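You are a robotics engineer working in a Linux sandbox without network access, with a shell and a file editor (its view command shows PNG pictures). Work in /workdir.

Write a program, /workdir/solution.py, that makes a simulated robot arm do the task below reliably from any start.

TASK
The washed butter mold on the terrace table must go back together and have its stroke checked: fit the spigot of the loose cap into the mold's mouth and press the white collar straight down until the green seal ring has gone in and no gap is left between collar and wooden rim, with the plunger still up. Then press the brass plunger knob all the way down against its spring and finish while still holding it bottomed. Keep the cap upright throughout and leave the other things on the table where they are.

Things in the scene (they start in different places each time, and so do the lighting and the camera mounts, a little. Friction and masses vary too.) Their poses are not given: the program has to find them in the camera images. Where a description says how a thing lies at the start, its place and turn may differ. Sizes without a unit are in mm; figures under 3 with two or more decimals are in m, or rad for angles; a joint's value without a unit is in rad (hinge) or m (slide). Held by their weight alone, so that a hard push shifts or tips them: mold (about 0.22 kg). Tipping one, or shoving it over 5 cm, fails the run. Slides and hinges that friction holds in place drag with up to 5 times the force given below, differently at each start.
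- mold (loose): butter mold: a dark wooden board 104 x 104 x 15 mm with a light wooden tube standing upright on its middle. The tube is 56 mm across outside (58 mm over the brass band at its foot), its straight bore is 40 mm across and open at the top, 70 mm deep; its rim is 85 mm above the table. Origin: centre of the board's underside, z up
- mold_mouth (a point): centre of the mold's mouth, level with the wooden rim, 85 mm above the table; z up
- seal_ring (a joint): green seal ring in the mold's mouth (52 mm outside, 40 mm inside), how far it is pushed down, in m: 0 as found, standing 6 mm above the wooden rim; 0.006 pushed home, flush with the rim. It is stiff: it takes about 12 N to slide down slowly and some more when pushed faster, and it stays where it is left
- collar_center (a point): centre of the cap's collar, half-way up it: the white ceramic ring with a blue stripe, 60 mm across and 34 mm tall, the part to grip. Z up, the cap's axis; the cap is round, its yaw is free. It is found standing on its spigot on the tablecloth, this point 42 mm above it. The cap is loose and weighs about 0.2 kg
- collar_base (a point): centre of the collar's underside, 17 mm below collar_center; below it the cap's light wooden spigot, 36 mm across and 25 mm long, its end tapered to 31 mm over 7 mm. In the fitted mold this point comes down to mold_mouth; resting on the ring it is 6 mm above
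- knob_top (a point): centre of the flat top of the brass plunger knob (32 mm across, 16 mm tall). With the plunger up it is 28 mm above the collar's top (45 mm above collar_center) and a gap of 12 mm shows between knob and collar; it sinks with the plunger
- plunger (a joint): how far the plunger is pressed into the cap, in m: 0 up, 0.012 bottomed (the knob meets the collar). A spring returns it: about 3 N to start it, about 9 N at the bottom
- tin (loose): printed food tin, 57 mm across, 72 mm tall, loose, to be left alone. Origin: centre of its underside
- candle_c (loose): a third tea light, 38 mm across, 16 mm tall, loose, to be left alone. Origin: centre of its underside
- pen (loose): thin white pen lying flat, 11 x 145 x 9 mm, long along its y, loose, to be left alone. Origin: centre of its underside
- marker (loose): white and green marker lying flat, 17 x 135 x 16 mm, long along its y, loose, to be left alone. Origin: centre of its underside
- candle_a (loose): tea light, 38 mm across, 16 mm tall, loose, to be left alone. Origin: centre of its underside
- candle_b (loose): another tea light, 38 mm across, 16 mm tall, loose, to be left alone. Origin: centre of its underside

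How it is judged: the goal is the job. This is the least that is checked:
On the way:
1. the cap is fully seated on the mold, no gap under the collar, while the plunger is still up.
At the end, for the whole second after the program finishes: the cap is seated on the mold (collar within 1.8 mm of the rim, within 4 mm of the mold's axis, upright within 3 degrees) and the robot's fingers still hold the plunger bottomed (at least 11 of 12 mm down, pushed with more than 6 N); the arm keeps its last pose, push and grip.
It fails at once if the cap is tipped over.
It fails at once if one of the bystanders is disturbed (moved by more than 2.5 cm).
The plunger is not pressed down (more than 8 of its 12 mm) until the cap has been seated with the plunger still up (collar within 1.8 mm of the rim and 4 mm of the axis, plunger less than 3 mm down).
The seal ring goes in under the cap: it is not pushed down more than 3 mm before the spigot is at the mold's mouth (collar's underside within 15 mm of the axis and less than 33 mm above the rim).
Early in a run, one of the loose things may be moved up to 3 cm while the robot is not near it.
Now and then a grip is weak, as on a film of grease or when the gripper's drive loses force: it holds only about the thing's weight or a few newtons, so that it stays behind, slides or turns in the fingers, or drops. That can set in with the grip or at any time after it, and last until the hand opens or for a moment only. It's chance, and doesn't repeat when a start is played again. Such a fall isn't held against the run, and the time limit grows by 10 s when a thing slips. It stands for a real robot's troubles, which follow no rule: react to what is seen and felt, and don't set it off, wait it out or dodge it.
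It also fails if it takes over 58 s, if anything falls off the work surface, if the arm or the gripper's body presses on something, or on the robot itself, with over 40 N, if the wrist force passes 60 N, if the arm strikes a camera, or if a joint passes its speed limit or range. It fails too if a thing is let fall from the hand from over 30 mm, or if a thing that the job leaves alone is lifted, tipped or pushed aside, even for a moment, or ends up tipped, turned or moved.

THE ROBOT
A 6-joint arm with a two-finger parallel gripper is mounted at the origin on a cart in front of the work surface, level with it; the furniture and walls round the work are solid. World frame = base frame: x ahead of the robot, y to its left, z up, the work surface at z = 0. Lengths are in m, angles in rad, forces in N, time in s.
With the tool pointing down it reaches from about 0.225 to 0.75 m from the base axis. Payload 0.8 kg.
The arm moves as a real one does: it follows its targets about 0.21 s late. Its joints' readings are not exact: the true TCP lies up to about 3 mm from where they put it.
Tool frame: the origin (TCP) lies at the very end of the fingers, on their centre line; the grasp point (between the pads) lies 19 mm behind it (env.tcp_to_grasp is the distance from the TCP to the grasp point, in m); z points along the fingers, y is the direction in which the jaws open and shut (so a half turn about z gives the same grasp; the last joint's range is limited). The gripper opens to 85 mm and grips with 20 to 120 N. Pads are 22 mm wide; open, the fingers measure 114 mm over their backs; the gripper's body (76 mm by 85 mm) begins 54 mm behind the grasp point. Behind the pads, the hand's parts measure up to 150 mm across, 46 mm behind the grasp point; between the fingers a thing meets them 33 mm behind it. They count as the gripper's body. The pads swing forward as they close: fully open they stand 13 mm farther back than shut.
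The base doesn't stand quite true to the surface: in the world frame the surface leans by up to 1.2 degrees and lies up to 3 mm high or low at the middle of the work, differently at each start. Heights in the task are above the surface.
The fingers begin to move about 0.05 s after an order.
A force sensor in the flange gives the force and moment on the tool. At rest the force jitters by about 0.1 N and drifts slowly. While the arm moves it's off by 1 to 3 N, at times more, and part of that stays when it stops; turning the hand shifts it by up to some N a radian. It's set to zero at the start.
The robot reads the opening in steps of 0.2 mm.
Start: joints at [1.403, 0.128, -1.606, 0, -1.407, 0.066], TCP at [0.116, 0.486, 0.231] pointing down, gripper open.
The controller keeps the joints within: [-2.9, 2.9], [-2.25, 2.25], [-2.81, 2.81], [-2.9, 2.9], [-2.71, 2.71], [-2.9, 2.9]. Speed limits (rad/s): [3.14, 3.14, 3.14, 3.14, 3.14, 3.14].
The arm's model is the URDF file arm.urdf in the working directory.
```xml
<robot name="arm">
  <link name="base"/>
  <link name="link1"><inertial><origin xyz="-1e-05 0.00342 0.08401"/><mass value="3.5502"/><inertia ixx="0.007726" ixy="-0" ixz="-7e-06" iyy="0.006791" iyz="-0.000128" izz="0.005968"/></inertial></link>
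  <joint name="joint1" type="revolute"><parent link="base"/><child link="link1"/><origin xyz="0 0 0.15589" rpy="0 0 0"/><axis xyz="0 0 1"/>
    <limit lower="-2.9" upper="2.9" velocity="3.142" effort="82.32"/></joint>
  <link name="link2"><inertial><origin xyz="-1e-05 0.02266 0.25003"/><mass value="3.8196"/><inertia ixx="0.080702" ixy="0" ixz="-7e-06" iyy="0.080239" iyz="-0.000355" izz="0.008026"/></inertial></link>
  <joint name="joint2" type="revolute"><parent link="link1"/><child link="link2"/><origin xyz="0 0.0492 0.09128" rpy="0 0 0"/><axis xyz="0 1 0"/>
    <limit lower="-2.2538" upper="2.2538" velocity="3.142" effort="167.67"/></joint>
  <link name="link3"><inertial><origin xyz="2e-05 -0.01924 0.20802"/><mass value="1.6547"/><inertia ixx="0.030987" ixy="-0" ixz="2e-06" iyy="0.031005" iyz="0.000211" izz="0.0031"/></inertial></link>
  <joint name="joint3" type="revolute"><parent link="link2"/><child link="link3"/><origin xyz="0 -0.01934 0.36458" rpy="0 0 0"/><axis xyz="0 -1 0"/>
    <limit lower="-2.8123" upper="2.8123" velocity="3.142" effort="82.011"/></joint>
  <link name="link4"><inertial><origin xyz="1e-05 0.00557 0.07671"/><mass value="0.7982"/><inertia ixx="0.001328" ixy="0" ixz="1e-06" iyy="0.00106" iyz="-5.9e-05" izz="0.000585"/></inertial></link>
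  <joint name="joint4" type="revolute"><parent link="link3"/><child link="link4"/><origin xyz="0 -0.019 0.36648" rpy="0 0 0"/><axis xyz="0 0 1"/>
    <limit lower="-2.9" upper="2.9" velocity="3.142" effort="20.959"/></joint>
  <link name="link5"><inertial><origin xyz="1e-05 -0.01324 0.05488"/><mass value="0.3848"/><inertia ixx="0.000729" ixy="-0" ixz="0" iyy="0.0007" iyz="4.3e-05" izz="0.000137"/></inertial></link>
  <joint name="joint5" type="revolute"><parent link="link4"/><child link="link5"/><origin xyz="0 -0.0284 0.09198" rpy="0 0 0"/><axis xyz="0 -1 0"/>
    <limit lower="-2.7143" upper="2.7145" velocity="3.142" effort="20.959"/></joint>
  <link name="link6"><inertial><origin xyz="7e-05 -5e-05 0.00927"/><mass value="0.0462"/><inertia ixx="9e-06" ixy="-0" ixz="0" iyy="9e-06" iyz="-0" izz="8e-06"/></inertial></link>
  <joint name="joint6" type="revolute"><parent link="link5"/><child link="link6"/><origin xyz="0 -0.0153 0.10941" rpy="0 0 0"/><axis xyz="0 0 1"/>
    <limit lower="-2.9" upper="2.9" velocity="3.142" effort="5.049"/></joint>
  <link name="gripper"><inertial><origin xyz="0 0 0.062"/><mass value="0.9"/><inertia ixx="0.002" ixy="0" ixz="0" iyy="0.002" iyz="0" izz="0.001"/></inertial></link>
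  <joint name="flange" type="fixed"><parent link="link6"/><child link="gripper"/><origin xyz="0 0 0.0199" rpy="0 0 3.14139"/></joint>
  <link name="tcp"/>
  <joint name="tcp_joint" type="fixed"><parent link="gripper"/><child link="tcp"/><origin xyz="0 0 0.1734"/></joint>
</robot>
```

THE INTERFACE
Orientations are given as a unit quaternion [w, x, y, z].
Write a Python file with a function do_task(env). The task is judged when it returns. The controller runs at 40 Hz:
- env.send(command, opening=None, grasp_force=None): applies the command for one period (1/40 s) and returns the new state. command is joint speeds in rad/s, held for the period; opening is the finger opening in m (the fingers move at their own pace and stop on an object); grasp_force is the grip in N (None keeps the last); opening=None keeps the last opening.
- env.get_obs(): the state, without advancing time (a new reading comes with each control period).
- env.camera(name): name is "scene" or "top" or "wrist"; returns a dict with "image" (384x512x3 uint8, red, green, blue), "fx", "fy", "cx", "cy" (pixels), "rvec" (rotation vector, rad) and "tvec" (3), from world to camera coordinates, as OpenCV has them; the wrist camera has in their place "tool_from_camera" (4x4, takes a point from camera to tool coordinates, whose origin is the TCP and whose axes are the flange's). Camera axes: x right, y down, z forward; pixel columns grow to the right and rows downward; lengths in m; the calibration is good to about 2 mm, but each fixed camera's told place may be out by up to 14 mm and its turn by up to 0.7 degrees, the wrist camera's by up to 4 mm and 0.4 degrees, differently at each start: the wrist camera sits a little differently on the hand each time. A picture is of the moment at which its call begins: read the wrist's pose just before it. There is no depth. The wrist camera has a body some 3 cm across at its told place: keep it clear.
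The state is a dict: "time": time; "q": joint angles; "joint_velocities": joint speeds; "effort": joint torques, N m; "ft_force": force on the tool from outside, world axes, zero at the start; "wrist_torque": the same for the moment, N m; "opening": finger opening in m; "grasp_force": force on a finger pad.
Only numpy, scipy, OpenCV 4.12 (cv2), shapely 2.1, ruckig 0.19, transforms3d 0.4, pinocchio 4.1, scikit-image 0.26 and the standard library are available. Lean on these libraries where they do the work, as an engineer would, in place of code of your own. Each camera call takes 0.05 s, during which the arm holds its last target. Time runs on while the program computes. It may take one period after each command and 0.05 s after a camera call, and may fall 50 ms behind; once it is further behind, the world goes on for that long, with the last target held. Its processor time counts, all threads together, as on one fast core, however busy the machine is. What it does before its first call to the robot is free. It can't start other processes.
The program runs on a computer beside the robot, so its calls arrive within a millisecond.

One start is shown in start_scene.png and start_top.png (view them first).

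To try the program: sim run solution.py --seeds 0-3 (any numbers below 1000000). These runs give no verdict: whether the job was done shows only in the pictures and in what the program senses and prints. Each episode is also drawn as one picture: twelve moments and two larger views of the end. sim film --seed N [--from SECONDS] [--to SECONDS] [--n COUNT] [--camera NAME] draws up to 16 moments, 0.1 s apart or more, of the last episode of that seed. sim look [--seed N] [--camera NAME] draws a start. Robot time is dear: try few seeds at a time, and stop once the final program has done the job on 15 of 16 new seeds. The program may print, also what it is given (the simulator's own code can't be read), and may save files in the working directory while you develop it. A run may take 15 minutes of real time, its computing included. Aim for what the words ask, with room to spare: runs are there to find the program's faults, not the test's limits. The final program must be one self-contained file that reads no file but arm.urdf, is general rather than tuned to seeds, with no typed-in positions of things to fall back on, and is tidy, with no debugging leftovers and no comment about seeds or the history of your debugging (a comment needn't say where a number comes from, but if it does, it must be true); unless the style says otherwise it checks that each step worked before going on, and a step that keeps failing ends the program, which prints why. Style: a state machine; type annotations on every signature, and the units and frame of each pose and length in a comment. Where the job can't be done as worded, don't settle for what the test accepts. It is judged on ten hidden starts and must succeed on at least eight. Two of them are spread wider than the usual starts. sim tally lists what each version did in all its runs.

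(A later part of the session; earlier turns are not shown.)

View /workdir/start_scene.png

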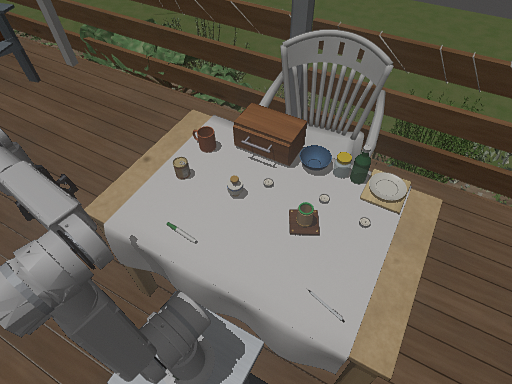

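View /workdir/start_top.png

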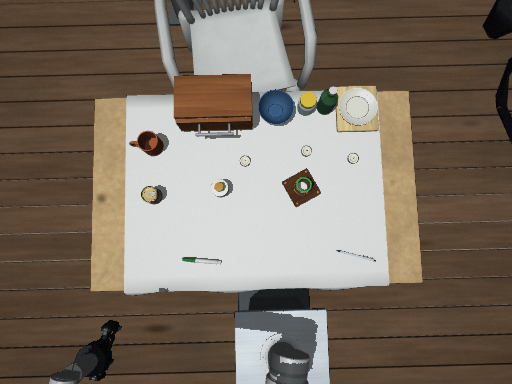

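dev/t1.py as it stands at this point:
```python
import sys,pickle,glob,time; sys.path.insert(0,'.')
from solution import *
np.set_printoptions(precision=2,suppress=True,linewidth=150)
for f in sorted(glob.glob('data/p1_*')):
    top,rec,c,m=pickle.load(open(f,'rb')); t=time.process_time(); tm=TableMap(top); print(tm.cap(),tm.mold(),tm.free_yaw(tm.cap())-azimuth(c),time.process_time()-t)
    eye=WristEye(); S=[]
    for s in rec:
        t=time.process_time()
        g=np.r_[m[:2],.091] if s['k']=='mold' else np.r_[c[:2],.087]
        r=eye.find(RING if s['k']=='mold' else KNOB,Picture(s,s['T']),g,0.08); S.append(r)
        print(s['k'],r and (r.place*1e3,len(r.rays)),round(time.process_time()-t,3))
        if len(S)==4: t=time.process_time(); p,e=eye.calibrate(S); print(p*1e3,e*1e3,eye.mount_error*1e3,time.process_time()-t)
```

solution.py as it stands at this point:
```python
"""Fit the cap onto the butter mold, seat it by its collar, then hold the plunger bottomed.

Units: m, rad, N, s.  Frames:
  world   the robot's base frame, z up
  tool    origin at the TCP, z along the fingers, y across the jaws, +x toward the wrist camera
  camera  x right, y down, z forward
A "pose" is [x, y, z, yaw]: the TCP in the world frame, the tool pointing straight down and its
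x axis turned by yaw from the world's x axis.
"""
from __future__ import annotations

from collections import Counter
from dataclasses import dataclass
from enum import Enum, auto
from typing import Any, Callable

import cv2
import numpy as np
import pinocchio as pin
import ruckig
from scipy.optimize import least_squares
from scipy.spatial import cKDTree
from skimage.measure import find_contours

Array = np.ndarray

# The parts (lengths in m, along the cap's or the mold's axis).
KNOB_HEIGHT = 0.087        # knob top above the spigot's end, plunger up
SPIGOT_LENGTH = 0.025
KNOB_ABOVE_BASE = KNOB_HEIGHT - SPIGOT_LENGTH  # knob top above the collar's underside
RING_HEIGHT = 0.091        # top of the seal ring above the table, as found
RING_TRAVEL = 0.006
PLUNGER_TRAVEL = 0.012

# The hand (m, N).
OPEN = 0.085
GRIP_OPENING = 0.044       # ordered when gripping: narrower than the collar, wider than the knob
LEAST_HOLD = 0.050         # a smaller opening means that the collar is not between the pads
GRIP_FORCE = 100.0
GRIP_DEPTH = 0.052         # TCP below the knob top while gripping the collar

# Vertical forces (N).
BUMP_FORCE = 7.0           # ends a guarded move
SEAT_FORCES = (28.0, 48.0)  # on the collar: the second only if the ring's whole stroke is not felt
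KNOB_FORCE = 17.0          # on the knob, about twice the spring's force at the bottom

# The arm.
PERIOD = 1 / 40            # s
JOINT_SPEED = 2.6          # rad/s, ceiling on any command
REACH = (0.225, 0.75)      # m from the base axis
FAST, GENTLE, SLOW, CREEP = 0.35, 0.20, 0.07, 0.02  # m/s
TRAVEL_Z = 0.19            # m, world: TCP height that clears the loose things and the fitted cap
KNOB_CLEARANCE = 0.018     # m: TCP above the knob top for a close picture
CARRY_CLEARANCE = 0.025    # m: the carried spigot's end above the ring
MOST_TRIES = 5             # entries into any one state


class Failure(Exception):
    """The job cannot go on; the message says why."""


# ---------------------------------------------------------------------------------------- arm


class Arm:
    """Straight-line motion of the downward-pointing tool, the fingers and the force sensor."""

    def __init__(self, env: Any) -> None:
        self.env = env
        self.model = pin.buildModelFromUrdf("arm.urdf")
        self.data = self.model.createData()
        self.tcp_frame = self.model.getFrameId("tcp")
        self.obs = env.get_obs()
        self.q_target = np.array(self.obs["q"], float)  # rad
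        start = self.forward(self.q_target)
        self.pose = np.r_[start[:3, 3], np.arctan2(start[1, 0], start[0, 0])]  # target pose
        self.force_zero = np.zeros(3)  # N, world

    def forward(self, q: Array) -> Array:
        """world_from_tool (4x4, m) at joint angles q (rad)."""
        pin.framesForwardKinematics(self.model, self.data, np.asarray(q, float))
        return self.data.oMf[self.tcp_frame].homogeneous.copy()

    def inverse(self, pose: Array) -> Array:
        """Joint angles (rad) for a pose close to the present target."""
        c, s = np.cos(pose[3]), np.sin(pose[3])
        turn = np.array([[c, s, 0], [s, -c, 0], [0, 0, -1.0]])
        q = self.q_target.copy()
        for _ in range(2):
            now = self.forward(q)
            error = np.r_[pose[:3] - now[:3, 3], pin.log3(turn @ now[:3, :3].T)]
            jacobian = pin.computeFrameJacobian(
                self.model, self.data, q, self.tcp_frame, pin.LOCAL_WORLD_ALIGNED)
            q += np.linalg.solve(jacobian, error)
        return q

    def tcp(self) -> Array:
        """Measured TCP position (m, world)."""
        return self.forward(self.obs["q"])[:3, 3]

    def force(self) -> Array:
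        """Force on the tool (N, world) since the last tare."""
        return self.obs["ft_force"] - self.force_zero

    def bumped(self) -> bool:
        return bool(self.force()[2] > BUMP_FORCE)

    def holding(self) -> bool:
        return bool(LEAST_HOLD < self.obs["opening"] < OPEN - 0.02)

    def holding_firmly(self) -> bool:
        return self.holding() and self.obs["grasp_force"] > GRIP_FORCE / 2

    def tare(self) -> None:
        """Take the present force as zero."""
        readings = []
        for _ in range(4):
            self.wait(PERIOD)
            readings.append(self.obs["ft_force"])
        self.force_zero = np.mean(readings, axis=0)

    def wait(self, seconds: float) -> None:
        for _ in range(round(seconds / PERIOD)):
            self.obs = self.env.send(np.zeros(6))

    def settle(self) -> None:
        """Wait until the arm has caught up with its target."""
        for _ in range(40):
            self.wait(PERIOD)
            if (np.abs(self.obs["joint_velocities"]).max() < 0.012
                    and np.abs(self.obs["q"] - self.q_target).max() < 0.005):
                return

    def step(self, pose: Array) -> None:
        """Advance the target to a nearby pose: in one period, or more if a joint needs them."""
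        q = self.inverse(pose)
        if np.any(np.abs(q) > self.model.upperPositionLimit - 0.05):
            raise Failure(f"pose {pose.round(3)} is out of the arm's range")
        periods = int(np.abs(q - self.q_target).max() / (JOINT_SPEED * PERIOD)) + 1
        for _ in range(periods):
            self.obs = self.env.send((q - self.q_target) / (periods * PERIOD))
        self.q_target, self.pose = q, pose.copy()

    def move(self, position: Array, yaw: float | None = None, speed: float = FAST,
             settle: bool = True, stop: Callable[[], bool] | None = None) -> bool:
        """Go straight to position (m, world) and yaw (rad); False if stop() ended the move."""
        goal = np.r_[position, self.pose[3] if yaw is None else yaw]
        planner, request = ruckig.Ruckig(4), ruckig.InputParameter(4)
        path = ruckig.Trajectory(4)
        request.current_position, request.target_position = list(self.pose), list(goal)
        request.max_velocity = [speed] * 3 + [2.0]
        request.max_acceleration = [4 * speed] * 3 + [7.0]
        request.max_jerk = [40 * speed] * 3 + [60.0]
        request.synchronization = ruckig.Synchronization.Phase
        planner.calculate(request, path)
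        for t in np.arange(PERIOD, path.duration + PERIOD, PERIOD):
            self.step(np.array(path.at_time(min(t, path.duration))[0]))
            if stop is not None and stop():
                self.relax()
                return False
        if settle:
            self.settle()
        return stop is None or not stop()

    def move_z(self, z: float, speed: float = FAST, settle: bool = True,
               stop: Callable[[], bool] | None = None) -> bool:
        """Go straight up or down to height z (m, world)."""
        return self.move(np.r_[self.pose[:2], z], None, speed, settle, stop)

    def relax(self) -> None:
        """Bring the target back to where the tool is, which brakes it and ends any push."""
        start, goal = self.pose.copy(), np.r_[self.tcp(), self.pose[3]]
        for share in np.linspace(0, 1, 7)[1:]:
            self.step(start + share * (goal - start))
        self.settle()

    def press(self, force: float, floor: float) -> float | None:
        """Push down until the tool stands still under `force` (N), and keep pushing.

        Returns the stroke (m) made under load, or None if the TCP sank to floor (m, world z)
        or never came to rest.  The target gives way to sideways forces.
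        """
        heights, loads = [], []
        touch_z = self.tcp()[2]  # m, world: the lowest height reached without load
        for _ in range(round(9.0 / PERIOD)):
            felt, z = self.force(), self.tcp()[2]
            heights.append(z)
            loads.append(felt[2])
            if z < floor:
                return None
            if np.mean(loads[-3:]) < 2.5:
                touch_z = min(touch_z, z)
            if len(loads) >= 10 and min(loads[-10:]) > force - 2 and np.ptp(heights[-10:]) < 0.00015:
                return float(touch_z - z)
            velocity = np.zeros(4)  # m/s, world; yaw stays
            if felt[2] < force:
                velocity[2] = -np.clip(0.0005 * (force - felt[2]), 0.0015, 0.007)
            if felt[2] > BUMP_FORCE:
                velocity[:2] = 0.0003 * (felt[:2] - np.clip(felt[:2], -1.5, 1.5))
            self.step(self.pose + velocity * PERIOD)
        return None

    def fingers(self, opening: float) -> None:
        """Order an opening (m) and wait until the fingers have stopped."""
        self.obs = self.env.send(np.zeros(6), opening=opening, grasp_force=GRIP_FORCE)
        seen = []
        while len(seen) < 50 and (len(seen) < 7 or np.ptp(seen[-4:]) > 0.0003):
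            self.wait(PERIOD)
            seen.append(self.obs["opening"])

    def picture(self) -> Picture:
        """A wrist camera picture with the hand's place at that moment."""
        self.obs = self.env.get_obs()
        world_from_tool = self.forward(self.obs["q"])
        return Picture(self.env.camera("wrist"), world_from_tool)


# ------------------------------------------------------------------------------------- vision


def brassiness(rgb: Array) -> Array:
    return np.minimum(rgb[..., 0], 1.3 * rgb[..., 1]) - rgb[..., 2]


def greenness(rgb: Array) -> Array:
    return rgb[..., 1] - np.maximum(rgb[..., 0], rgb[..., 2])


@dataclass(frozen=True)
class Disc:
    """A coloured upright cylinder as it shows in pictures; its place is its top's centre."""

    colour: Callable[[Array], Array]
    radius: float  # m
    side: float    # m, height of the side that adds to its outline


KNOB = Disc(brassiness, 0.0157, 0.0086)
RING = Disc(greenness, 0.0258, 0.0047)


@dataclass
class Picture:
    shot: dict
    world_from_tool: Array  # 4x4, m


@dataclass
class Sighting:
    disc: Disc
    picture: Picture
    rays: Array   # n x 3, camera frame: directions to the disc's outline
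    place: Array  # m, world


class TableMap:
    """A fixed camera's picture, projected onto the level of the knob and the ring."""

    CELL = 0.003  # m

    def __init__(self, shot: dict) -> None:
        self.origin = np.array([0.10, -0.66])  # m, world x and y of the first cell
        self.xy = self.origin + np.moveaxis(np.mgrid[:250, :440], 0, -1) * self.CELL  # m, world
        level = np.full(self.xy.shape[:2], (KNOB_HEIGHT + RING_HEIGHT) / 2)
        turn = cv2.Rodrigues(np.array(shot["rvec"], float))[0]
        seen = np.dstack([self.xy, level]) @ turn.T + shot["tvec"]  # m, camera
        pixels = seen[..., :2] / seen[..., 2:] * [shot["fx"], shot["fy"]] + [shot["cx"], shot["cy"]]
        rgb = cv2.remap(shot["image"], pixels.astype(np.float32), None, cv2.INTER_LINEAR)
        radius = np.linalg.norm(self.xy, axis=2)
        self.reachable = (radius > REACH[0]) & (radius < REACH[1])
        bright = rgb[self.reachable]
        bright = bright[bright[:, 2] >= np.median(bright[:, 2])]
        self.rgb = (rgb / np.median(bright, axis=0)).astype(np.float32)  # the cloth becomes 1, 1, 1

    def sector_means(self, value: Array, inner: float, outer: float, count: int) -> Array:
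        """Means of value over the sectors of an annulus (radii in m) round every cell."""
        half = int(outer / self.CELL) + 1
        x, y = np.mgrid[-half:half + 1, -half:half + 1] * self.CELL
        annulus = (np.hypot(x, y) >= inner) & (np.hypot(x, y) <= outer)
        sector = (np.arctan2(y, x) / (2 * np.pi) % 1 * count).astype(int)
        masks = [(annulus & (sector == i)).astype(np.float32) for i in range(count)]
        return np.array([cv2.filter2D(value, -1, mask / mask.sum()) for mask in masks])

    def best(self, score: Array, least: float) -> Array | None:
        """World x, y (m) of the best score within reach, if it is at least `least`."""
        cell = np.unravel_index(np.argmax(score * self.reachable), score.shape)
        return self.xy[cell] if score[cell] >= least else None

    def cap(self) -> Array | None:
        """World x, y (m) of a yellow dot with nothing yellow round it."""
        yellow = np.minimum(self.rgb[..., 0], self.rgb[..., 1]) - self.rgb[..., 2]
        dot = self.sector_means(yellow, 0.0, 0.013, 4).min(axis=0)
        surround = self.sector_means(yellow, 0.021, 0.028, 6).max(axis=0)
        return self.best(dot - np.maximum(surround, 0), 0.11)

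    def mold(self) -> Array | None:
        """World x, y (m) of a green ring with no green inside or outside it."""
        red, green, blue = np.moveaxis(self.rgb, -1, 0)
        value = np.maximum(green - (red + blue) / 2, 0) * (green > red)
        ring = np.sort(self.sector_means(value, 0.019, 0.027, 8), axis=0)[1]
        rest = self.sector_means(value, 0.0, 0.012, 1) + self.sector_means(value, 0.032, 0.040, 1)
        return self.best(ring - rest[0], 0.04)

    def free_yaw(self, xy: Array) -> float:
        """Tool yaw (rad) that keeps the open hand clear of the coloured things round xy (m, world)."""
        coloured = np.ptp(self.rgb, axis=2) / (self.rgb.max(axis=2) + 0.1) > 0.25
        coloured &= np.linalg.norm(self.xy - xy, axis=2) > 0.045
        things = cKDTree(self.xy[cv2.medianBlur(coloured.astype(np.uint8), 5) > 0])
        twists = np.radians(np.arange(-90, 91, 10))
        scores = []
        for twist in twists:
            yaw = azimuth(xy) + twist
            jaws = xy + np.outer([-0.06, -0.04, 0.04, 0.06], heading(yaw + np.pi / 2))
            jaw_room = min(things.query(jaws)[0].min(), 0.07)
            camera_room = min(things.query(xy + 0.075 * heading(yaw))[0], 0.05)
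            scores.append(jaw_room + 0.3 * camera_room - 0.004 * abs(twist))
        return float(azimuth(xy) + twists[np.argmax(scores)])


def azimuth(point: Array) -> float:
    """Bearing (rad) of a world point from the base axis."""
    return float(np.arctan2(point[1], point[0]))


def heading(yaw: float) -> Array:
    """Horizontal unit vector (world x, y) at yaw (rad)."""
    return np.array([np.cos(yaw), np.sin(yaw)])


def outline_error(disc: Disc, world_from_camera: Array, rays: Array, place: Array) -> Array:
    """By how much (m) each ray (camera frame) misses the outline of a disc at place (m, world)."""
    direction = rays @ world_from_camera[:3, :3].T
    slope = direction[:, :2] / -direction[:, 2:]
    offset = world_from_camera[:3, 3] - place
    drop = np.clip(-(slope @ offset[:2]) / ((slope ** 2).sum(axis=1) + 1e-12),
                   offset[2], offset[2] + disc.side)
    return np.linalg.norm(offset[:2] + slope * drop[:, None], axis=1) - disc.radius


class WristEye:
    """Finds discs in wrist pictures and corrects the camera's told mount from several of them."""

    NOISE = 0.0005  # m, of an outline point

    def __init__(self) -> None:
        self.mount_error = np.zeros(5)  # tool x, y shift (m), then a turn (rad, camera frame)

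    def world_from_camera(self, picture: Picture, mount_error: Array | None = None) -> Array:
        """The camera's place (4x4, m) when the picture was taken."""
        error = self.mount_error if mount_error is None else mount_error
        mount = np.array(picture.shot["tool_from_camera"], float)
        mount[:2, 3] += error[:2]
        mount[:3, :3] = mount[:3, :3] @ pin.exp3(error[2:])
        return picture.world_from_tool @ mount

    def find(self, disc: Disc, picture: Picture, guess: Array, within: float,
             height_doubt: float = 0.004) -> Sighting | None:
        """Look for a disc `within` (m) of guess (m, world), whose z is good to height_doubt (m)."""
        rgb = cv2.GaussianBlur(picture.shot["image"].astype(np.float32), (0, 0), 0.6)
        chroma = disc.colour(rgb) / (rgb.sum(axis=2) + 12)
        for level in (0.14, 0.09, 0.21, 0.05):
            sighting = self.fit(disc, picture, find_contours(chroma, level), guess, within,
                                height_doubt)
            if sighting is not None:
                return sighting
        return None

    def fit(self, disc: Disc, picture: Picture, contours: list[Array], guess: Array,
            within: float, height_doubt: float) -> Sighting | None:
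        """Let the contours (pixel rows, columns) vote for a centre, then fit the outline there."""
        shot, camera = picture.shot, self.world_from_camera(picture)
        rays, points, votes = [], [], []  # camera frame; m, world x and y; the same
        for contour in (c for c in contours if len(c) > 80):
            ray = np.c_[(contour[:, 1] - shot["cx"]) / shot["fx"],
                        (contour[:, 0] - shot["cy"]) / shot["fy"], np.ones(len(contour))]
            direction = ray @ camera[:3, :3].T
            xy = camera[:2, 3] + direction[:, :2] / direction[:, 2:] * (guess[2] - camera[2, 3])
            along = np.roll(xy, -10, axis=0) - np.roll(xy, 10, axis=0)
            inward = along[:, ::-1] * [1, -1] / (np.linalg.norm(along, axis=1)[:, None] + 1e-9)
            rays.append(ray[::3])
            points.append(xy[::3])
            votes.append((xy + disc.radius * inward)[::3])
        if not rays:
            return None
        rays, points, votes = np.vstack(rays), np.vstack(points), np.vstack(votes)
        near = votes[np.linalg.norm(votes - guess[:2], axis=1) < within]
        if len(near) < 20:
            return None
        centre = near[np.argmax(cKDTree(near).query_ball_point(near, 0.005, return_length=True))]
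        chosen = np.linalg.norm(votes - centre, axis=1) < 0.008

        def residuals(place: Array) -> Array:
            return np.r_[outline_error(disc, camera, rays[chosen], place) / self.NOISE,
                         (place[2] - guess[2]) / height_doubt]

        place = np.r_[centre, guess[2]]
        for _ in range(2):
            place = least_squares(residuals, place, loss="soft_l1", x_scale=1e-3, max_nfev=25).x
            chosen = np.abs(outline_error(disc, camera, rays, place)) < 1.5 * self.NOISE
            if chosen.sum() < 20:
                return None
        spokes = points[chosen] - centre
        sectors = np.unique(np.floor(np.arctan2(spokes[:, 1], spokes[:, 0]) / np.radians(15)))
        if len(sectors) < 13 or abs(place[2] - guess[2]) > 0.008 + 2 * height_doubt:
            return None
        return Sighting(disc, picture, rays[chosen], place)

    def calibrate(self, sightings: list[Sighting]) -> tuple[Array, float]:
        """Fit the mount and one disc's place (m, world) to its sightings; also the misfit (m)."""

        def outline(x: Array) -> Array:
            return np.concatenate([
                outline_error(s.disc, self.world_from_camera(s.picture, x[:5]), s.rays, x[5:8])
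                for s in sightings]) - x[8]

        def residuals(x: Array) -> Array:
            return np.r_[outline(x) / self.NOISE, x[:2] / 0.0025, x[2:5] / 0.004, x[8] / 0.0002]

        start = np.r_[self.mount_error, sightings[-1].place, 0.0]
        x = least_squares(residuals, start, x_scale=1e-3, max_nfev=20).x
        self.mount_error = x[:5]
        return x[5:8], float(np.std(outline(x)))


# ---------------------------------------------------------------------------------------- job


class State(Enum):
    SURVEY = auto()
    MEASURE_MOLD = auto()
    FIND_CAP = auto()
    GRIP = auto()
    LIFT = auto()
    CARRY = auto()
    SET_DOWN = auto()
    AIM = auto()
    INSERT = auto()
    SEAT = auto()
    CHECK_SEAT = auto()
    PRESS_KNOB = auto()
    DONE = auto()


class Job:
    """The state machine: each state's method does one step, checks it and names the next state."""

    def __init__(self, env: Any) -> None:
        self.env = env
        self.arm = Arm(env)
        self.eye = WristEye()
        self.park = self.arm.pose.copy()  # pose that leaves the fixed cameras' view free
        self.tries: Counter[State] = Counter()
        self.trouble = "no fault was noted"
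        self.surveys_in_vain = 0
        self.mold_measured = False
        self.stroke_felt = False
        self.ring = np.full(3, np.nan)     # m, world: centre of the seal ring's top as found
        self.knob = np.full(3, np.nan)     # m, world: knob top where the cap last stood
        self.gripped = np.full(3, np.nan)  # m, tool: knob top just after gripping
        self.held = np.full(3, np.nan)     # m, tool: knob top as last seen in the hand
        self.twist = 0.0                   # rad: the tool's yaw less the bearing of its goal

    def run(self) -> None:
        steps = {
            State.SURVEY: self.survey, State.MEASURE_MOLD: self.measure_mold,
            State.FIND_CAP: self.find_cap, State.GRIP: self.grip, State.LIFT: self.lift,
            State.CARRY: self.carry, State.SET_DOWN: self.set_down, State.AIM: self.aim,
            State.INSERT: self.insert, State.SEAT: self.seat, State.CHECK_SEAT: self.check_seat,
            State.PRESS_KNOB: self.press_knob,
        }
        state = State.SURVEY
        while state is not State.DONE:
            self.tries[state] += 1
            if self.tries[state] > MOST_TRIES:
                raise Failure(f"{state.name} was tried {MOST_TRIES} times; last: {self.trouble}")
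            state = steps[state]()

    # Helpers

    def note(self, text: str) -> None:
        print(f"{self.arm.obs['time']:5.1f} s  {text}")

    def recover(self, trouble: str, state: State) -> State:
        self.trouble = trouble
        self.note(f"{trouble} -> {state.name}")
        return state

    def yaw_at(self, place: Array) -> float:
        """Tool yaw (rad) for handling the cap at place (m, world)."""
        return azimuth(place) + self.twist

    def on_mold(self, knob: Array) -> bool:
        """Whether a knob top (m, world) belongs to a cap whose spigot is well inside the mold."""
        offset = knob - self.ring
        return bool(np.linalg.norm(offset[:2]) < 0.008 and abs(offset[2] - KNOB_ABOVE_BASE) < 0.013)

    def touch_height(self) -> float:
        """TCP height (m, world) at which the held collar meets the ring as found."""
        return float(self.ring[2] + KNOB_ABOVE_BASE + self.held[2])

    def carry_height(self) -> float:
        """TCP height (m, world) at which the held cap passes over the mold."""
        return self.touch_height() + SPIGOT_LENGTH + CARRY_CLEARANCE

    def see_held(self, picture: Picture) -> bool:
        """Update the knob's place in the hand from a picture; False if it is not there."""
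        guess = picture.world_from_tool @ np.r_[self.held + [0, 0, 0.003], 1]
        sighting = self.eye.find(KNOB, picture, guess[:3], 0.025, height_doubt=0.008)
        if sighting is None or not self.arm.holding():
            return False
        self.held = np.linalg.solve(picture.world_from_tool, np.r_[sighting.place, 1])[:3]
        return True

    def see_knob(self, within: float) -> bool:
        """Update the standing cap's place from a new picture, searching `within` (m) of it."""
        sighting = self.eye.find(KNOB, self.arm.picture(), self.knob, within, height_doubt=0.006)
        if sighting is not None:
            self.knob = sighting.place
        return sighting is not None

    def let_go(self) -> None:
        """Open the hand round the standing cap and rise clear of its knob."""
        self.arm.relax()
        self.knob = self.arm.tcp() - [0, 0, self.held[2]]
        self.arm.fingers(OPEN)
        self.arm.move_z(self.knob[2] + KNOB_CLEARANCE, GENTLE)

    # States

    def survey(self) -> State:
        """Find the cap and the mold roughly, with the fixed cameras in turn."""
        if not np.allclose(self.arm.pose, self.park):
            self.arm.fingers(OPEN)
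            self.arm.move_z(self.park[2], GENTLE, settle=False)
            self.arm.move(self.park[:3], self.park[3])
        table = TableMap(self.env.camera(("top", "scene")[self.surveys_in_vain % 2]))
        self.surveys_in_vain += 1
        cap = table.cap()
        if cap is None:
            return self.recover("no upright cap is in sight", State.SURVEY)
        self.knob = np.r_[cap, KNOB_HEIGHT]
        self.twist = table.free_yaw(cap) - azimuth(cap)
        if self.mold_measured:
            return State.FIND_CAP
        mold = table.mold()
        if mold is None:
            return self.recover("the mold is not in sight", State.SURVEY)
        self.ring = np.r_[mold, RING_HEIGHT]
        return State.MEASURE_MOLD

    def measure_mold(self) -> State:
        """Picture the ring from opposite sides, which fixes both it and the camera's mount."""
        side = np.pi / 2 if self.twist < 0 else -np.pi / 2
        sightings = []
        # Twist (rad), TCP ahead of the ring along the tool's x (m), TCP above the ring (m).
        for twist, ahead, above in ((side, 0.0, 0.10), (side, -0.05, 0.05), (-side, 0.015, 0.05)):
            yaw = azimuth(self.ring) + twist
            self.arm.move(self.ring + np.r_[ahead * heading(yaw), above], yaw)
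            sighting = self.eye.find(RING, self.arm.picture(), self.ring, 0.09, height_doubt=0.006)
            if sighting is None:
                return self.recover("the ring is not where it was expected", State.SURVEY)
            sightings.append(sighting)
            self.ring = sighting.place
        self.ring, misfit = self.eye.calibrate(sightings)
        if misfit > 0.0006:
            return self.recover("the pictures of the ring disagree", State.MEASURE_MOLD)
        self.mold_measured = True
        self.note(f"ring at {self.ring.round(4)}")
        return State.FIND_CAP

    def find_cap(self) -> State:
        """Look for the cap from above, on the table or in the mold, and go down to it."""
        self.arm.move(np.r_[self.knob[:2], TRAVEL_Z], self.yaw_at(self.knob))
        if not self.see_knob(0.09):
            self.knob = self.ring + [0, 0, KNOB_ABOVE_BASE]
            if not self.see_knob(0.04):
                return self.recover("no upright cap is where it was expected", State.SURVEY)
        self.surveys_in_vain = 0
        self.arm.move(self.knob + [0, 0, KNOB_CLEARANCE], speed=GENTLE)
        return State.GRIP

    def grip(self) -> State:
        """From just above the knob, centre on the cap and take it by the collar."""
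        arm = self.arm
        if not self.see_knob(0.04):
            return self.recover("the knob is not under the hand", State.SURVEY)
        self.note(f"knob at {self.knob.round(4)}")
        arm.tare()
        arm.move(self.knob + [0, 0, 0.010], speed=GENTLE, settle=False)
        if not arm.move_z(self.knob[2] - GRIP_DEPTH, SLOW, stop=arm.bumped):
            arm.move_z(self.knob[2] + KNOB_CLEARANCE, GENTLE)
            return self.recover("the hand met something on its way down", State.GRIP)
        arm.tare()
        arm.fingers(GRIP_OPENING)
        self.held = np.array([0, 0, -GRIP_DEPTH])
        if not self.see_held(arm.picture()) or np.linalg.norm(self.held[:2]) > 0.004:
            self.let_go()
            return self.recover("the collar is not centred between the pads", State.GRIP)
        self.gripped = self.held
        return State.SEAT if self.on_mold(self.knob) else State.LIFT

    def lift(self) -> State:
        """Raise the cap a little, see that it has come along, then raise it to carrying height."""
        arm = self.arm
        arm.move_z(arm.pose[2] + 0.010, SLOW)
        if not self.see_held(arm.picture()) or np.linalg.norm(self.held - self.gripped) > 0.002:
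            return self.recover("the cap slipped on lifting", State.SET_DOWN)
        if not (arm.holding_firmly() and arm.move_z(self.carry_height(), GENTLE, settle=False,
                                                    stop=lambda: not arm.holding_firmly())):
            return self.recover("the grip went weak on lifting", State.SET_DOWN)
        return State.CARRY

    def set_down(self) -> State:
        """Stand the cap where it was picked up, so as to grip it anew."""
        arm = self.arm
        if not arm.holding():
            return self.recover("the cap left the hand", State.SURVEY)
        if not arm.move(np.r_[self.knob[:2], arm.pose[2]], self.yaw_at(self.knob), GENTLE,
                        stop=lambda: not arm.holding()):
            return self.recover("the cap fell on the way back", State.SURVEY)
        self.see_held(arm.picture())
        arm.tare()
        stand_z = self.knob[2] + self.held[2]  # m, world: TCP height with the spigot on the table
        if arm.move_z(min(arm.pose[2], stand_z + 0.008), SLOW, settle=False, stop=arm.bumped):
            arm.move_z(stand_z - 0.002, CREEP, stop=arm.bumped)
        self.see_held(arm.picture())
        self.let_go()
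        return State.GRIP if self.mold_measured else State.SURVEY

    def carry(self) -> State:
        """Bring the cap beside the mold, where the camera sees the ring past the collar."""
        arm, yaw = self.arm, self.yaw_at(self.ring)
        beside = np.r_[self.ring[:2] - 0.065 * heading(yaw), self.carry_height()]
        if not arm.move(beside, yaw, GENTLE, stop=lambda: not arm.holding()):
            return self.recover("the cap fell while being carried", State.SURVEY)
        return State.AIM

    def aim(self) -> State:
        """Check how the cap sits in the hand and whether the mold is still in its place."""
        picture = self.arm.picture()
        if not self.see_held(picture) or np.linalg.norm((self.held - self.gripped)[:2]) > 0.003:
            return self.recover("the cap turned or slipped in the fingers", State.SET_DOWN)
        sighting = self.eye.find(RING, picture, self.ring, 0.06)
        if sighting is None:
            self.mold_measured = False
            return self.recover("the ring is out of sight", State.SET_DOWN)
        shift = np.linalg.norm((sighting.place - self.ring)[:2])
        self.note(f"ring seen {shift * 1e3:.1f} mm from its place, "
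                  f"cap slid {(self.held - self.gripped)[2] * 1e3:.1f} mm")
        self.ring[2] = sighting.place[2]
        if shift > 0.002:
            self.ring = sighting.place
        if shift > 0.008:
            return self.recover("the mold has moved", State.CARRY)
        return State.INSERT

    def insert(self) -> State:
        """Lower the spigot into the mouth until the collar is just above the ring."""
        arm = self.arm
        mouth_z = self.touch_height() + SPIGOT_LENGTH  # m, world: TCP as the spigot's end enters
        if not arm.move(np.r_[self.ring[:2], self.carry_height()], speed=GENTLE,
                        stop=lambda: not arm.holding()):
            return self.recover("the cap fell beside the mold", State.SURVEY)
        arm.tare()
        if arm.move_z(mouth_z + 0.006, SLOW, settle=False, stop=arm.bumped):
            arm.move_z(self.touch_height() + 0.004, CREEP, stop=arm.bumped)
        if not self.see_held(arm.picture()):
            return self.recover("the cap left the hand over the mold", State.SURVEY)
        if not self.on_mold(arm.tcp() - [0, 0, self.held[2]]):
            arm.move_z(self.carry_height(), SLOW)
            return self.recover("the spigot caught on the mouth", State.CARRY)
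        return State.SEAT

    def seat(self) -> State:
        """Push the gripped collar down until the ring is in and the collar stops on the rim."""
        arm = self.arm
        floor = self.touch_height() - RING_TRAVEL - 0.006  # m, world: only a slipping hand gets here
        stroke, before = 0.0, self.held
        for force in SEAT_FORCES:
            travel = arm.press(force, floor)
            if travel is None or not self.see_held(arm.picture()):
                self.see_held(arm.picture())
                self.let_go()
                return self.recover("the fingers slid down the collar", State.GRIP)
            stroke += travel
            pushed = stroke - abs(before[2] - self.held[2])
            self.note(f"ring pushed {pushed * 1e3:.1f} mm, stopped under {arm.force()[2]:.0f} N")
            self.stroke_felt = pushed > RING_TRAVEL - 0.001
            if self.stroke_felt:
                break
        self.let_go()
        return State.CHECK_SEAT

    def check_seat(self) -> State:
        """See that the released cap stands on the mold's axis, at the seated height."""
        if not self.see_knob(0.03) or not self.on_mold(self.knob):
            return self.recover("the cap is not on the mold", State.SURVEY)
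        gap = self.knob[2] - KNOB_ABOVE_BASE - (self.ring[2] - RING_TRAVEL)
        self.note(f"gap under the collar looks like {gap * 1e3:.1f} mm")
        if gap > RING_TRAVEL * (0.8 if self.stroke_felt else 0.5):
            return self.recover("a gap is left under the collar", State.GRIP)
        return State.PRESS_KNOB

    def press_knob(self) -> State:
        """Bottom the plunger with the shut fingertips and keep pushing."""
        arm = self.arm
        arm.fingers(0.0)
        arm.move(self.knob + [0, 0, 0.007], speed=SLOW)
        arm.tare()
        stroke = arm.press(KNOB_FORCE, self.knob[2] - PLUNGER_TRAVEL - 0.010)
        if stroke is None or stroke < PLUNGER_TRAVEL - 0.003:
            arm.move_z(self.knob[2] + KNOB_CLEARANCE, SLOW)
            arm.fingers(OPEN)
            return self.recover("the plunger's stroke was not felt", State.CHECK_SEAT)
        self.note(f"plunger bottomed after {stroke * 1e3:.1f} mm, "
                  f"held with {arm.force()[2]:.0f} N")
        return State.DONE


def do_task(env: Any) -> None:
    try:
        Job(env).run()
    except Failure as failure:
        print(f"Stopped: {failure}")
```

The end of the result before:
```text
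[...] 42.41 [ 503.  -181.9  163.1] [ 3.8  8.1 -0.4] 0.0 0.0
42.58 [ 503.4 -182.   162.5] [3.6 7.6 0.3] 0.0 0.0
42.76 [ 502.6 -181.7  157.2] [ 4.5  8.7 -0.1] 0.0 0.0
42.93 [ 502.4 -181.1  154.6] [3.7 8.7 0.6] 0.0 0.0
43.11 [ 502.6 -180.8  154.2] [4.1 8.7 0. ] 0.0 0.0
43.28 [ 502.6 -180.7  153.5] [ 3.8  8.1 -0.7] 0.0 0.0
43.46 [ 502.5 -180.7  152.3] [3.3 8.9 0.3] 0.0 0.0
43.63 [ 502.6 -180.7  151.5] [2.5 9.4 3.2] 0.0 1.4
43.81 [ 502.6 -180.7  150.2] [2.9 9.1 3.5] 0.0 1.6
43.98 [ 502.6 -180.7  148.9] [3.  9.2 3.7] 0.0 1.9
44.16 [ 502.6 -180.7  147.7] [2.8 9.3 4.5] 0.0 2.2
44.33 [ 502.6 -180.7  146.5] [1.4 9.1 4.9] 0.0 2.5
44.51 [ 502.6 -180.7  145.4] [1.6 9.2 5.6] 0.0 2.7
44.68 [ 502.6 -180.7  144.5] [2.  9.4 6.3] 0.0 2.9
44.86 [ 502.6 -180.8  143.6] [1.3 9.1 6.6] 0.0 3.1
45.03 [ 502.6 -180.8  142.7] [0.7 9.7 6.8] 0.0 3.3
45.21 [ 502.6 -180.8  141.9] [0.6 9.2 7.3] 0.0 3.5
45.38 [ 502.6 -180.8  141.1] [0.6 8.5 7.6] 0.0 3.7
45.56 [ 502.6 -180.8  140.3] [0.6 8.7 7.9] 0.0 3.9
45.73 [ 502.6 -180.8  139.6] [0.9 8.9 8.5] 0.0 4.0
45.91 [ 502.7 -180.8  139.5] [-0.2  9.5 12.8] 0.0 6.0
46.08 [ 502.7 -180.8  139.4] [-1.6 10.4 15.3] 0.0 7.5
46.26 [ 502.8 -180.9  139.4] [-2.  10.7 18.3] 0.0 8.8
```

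```bash
cd /workdir; cat > dev/ih.py <<'E'
import sys,pickle; sys.path.insert(0,'.')
from solution import *
np.set_printoptions(precision=1,suppress=True,linewidth=150)
L,P=pickle.load(open(f'data/w_{sys.argv[1]}.pkl','rb')); out=[]
for n,o,c in P:
    if n=='wrist' and .05<o['opening']<.065:
        W=np.diag([1,-1,-1,1.]); eye=WristEye(); p=Picture(c,W); s=eye.find(KNOB,p,np.array([0,0,.049]),.025,.008)
        rgb=cv2.GaussianBlur(c['image'].astype('f4'),(0,0),.6); F=KNOB.colour(rgb)/(rgb.sum(2)+12)
        im=c['image'][...,::-1].copy(); print(round(o['time'],1),s and (s.place*1e3,len(s.rays)))
        if s:
            for r in s.rays: im[int(r[1]*c['fy']+c['cy']+.5),int(r[0]*c['fx']+c['cx']+.5)]=(0,0,255)
        sl=np.s_[240:,170:330]
        out.append(cv2.resize(np.vstack([im[sl],cv2.applyColorMap(np.clip(F[sl]*500,0,255).astype('u1'),cv2.COLORMAP_JET)]),None,fx=2,fy=2,interpolation=0))
cv2.imwrite('m.png',np.hstack(out[:6]))
E
python dev/ih.py 89132
```

View /workdir/m.png

```text
11.8 (array([-1. , -0.6, 47. ]), 77)
12.6 (array([-2.6, -0.6, 43.2]), 61)
13.2 (array([-1.9, -0.6, 44.9]), 64)
13.9 (array([-2.2, -0.7, 44.5]), 65)
17.9 (array([-1.1, -0.7, 46.5]), 67)
18.7 (array([-0.8, -0.7, 47.2]), 79)
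22.2 (array([-2.5, -0.6, 43.7]), 63)
25.8 (array([-2.6, -0.8, 44.2]), 80)
28.6 (array([-0.9, -0.6, 46.9]), 77)
32.8 (array([-2.7, -0.4, 42.7]), 74)
32.8 (array([-2.1, -0.4, 44. ]), 66)
36.7 (array([-0. , -0.6, 48.3]), 93)
37.9 (array([-1.6, -0.3, 45.1]), 67)
39.5 (array([ 0.1, -0.5, 47.8]), 90)
```

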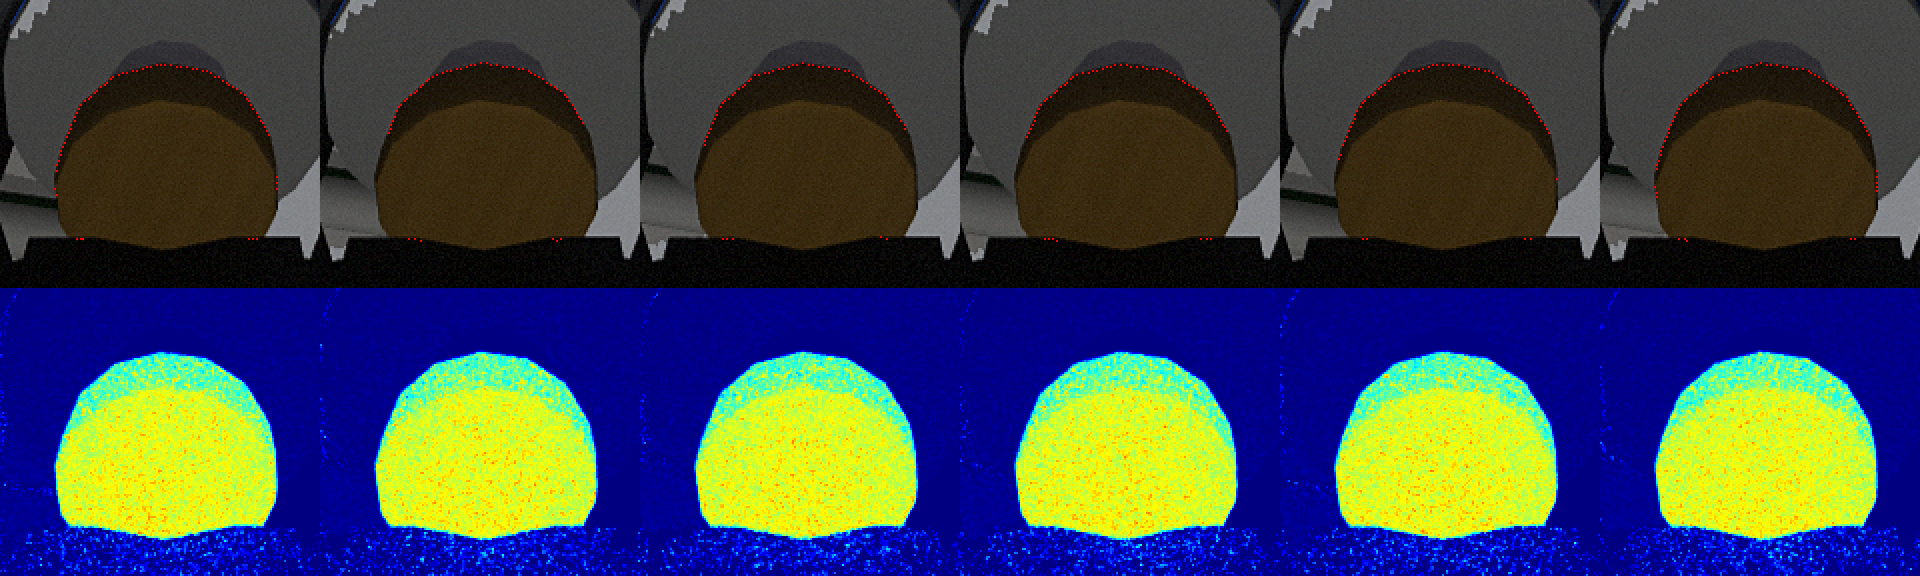

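```bash
cd /workdir; cat > dev/ed.py <<'E'
s=open('solution.py').read()
def rep(a,b):
    global s
    assert s.count(a)==1,a
    s=s.replace(a,b)
def save(): open('solution.py','w').write(s)
E
python - <<'E'
exec(open('dev/ed.py').read())
rep('''        for level in (0.14, 0.09, 0.21, 0.05):
            sighting = self.fit(disc, picture, find_contours(chroma, level), guess, within,
                                height_doubt)
''','''        # The hand's black body shows along the picture's bottom: an edge against it is no outline.
        body = (rgb.max(axis=2) < 32) & (np.ptp(rgb, axis=2) < 8)
        body[:-60] = False
        body = cv2.morphologyEx(body.astype(np.uint8), cv2.MORPH_OPEN, np.ones((3, 3)))
        clear = cv2.dilate(body, np.ones((11, 11))) == 0
        for level in (0.14, 0.09, 0.21, 0.05):
            contours = find_contours(chroma, level, mask=clear)
            sighting = self.fit(disc, picture, contours, guess, within, height_doubt)
''')
rep('''        for _ in range(2):
            place = least_squares(residuals, place, loss="soft_l1", x_scale=1e-3, max_nfev=25).x
            chosen = np.abs(outline_error(disc, camera, rays, place)) < 1.5 * self.NOISE
''','''        for band in (5.0, 2.5, 1.5):
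            place = least_squares(residuals, place, loss="cauchy", x_scale=1e-3, max_nfev=25).x
            chosen = np.abs(outline_error(disc, camera, rays, place)) < band * self.NOISE
''')
rep("len(sectors) < 13","len(sectors) < 12")
rep('''    def press(self, force: float, floor: float) -> float | None:
        """Push down until the tool stands still under `force` (N), and keep pushing.

        Returns the stroke (m) made under load, or None if the TCP sank to floor (m, world z)
        or never came to rest.  The target gives way to sideways forces.
''','''    def press(self, force: float, floor: float, resisted_below: float = -np.inf) -> float | None:
        """Push down until the tool stands still under `force` (N), and keep pushing.

        Returns the stroke (m) made under load.  Returns None if the TCP sinks to floor, meets
        little resistance under resisted_below (both m, world z), or never comes to rest.
        The target gives way to sideways forces.
''')
rep('''            if z < floor:''','''            if z < floor or (z < resisted_below and max(loads[-8:]) < BUMP_FORCE):''')
rep('''                velocity[:2] = 0.0003 * (felt[:2] - np.clip(felt[:2], -1.5, 1.5))''','''                velocity[:2] = 0.0005 * (felt[:2] - np.clip(felt[:2], -1.0, 1.0))''')
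rep('''        floor = self.touch_height() - RING_TRAVEL - 0.006  # m, world: only a slipping hand gets here
''','''        touch_z = min(self.touch_height(), arm.tcp()[2])  # m, world
''')
rep('''arm.press(force, floor)''','''arm.press(force, touch_z - RING_TRAVEL - 0.007, touch_z - 0.005)''')
save()
E
python dev/ih.py 89132;  for k in 94225 74677 85214; do python dev/ih.py $k; done;  OMP_NUM_THREADS=1 python dev/t1.py | head -11; for s in $(seq 10 21); do sim look --seed $s --camera scene; done | tail -1
```

```text
11.8 (array([ 1.6, -0.8, 52. ]), 87)
12.6 (array([ 1.6, -0.8, 51.9]), 95)
13.2 (array([ 1.6, -0.8, 51.9]), 95)
13.9 (array([ 1.6, -0.8, 51.9]), 95)
17.9 (array([ 1.7, -0.8, 52.1]), 88)
18.7 (array([ 1.7, -0.8, 52. ]), 95)
22.2 (array([ 1.7, -0.9, 52. ]), 95)
25.8 (array([ 1.7, -0.8, 51.9]), 96)
28.6 (array([ 1.7, -0.8, 52. ]), 95)
32.8 (array([ 1.5, -0.6, 51.5]), 96)
32.8 (array([ 1.6, -0.6, 51.5]), 95)
36.7 (array([ 1.5, -0.6, 51.5]), 97)
37.9 (array([ 1.7, -0.6, 51.6]), 96)
39.5 (array([ 2. , -0.5, 51.7]), 98)
12.2 (array([-2.6, -1.4, 50.9]), 107)
13.0 (array([-2.6, -1.4, 50.9]), 107)
16.7 (array([-2.7, -1.4, 50.8]), 107)
20.4 (array([-2.7, -1.4, 50.8]), 108)
23.1 (array([-2.2, -1.5, 51. ]), 108)
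11.4 (array([ 0.6, -1.2, 51.8]), 112)
12.2 (array([ 0.6, -1.1, 51.7]), 112)
15.6 (array([ 0.5, -1.2, 51.5]), 113)
19.2 (array([ 0.5, -1.1, 51.7]), 113)
22.0 (array([ 0.7, -1.1, 51.8]), 112)
11.3 (array([ 3.3, -2. , 51.7]), 98)
12.1 (array([ 3.2, -2. , 51.6]), 98)
15.2 (array([ 3.2, -2. , 51.5]), 77)
18.8 (array([ 3.2, -2. , 51.6]), 97)
21.7 (array([ 3.2, -2.1, 51.7]), 98)
[0.46 0.05] [ 0.58 -0.24] 0.0019198540452307206 0.16959986
mold (array([ 567.57, -214.04,   92.73]), 107) 0.048
mold (array([ 568.05, -214.26,   93.24]), 139) 0.045
mold (array([ 569.72, -210.72,   93.13]), 130) 0.043
mold (array([ 573.39, -211.86,   91.88]), 127) 0.038
[ 570.64 -213.33   93.18] 0.16781369900398635 [ 2.22  0.62 -2.02  7.37  2.1 ] 0.013592730999999914
cap (array([471.88,  52.96,  86.95]), 64) 0.043
cap (array([472.13,  53.02,  87.67]), 81) 0.04
cap (array([471.93,  52.59,  88.13]), 84) 0.041
cap (array([472.28,  52.13,  87.5 ]), 82) 0.042
[0.49 0.27] [ 0.44 -0.22] 0.6967652412276837 0.16291819500000004
picture: /workdir/pics/look_59.png
```

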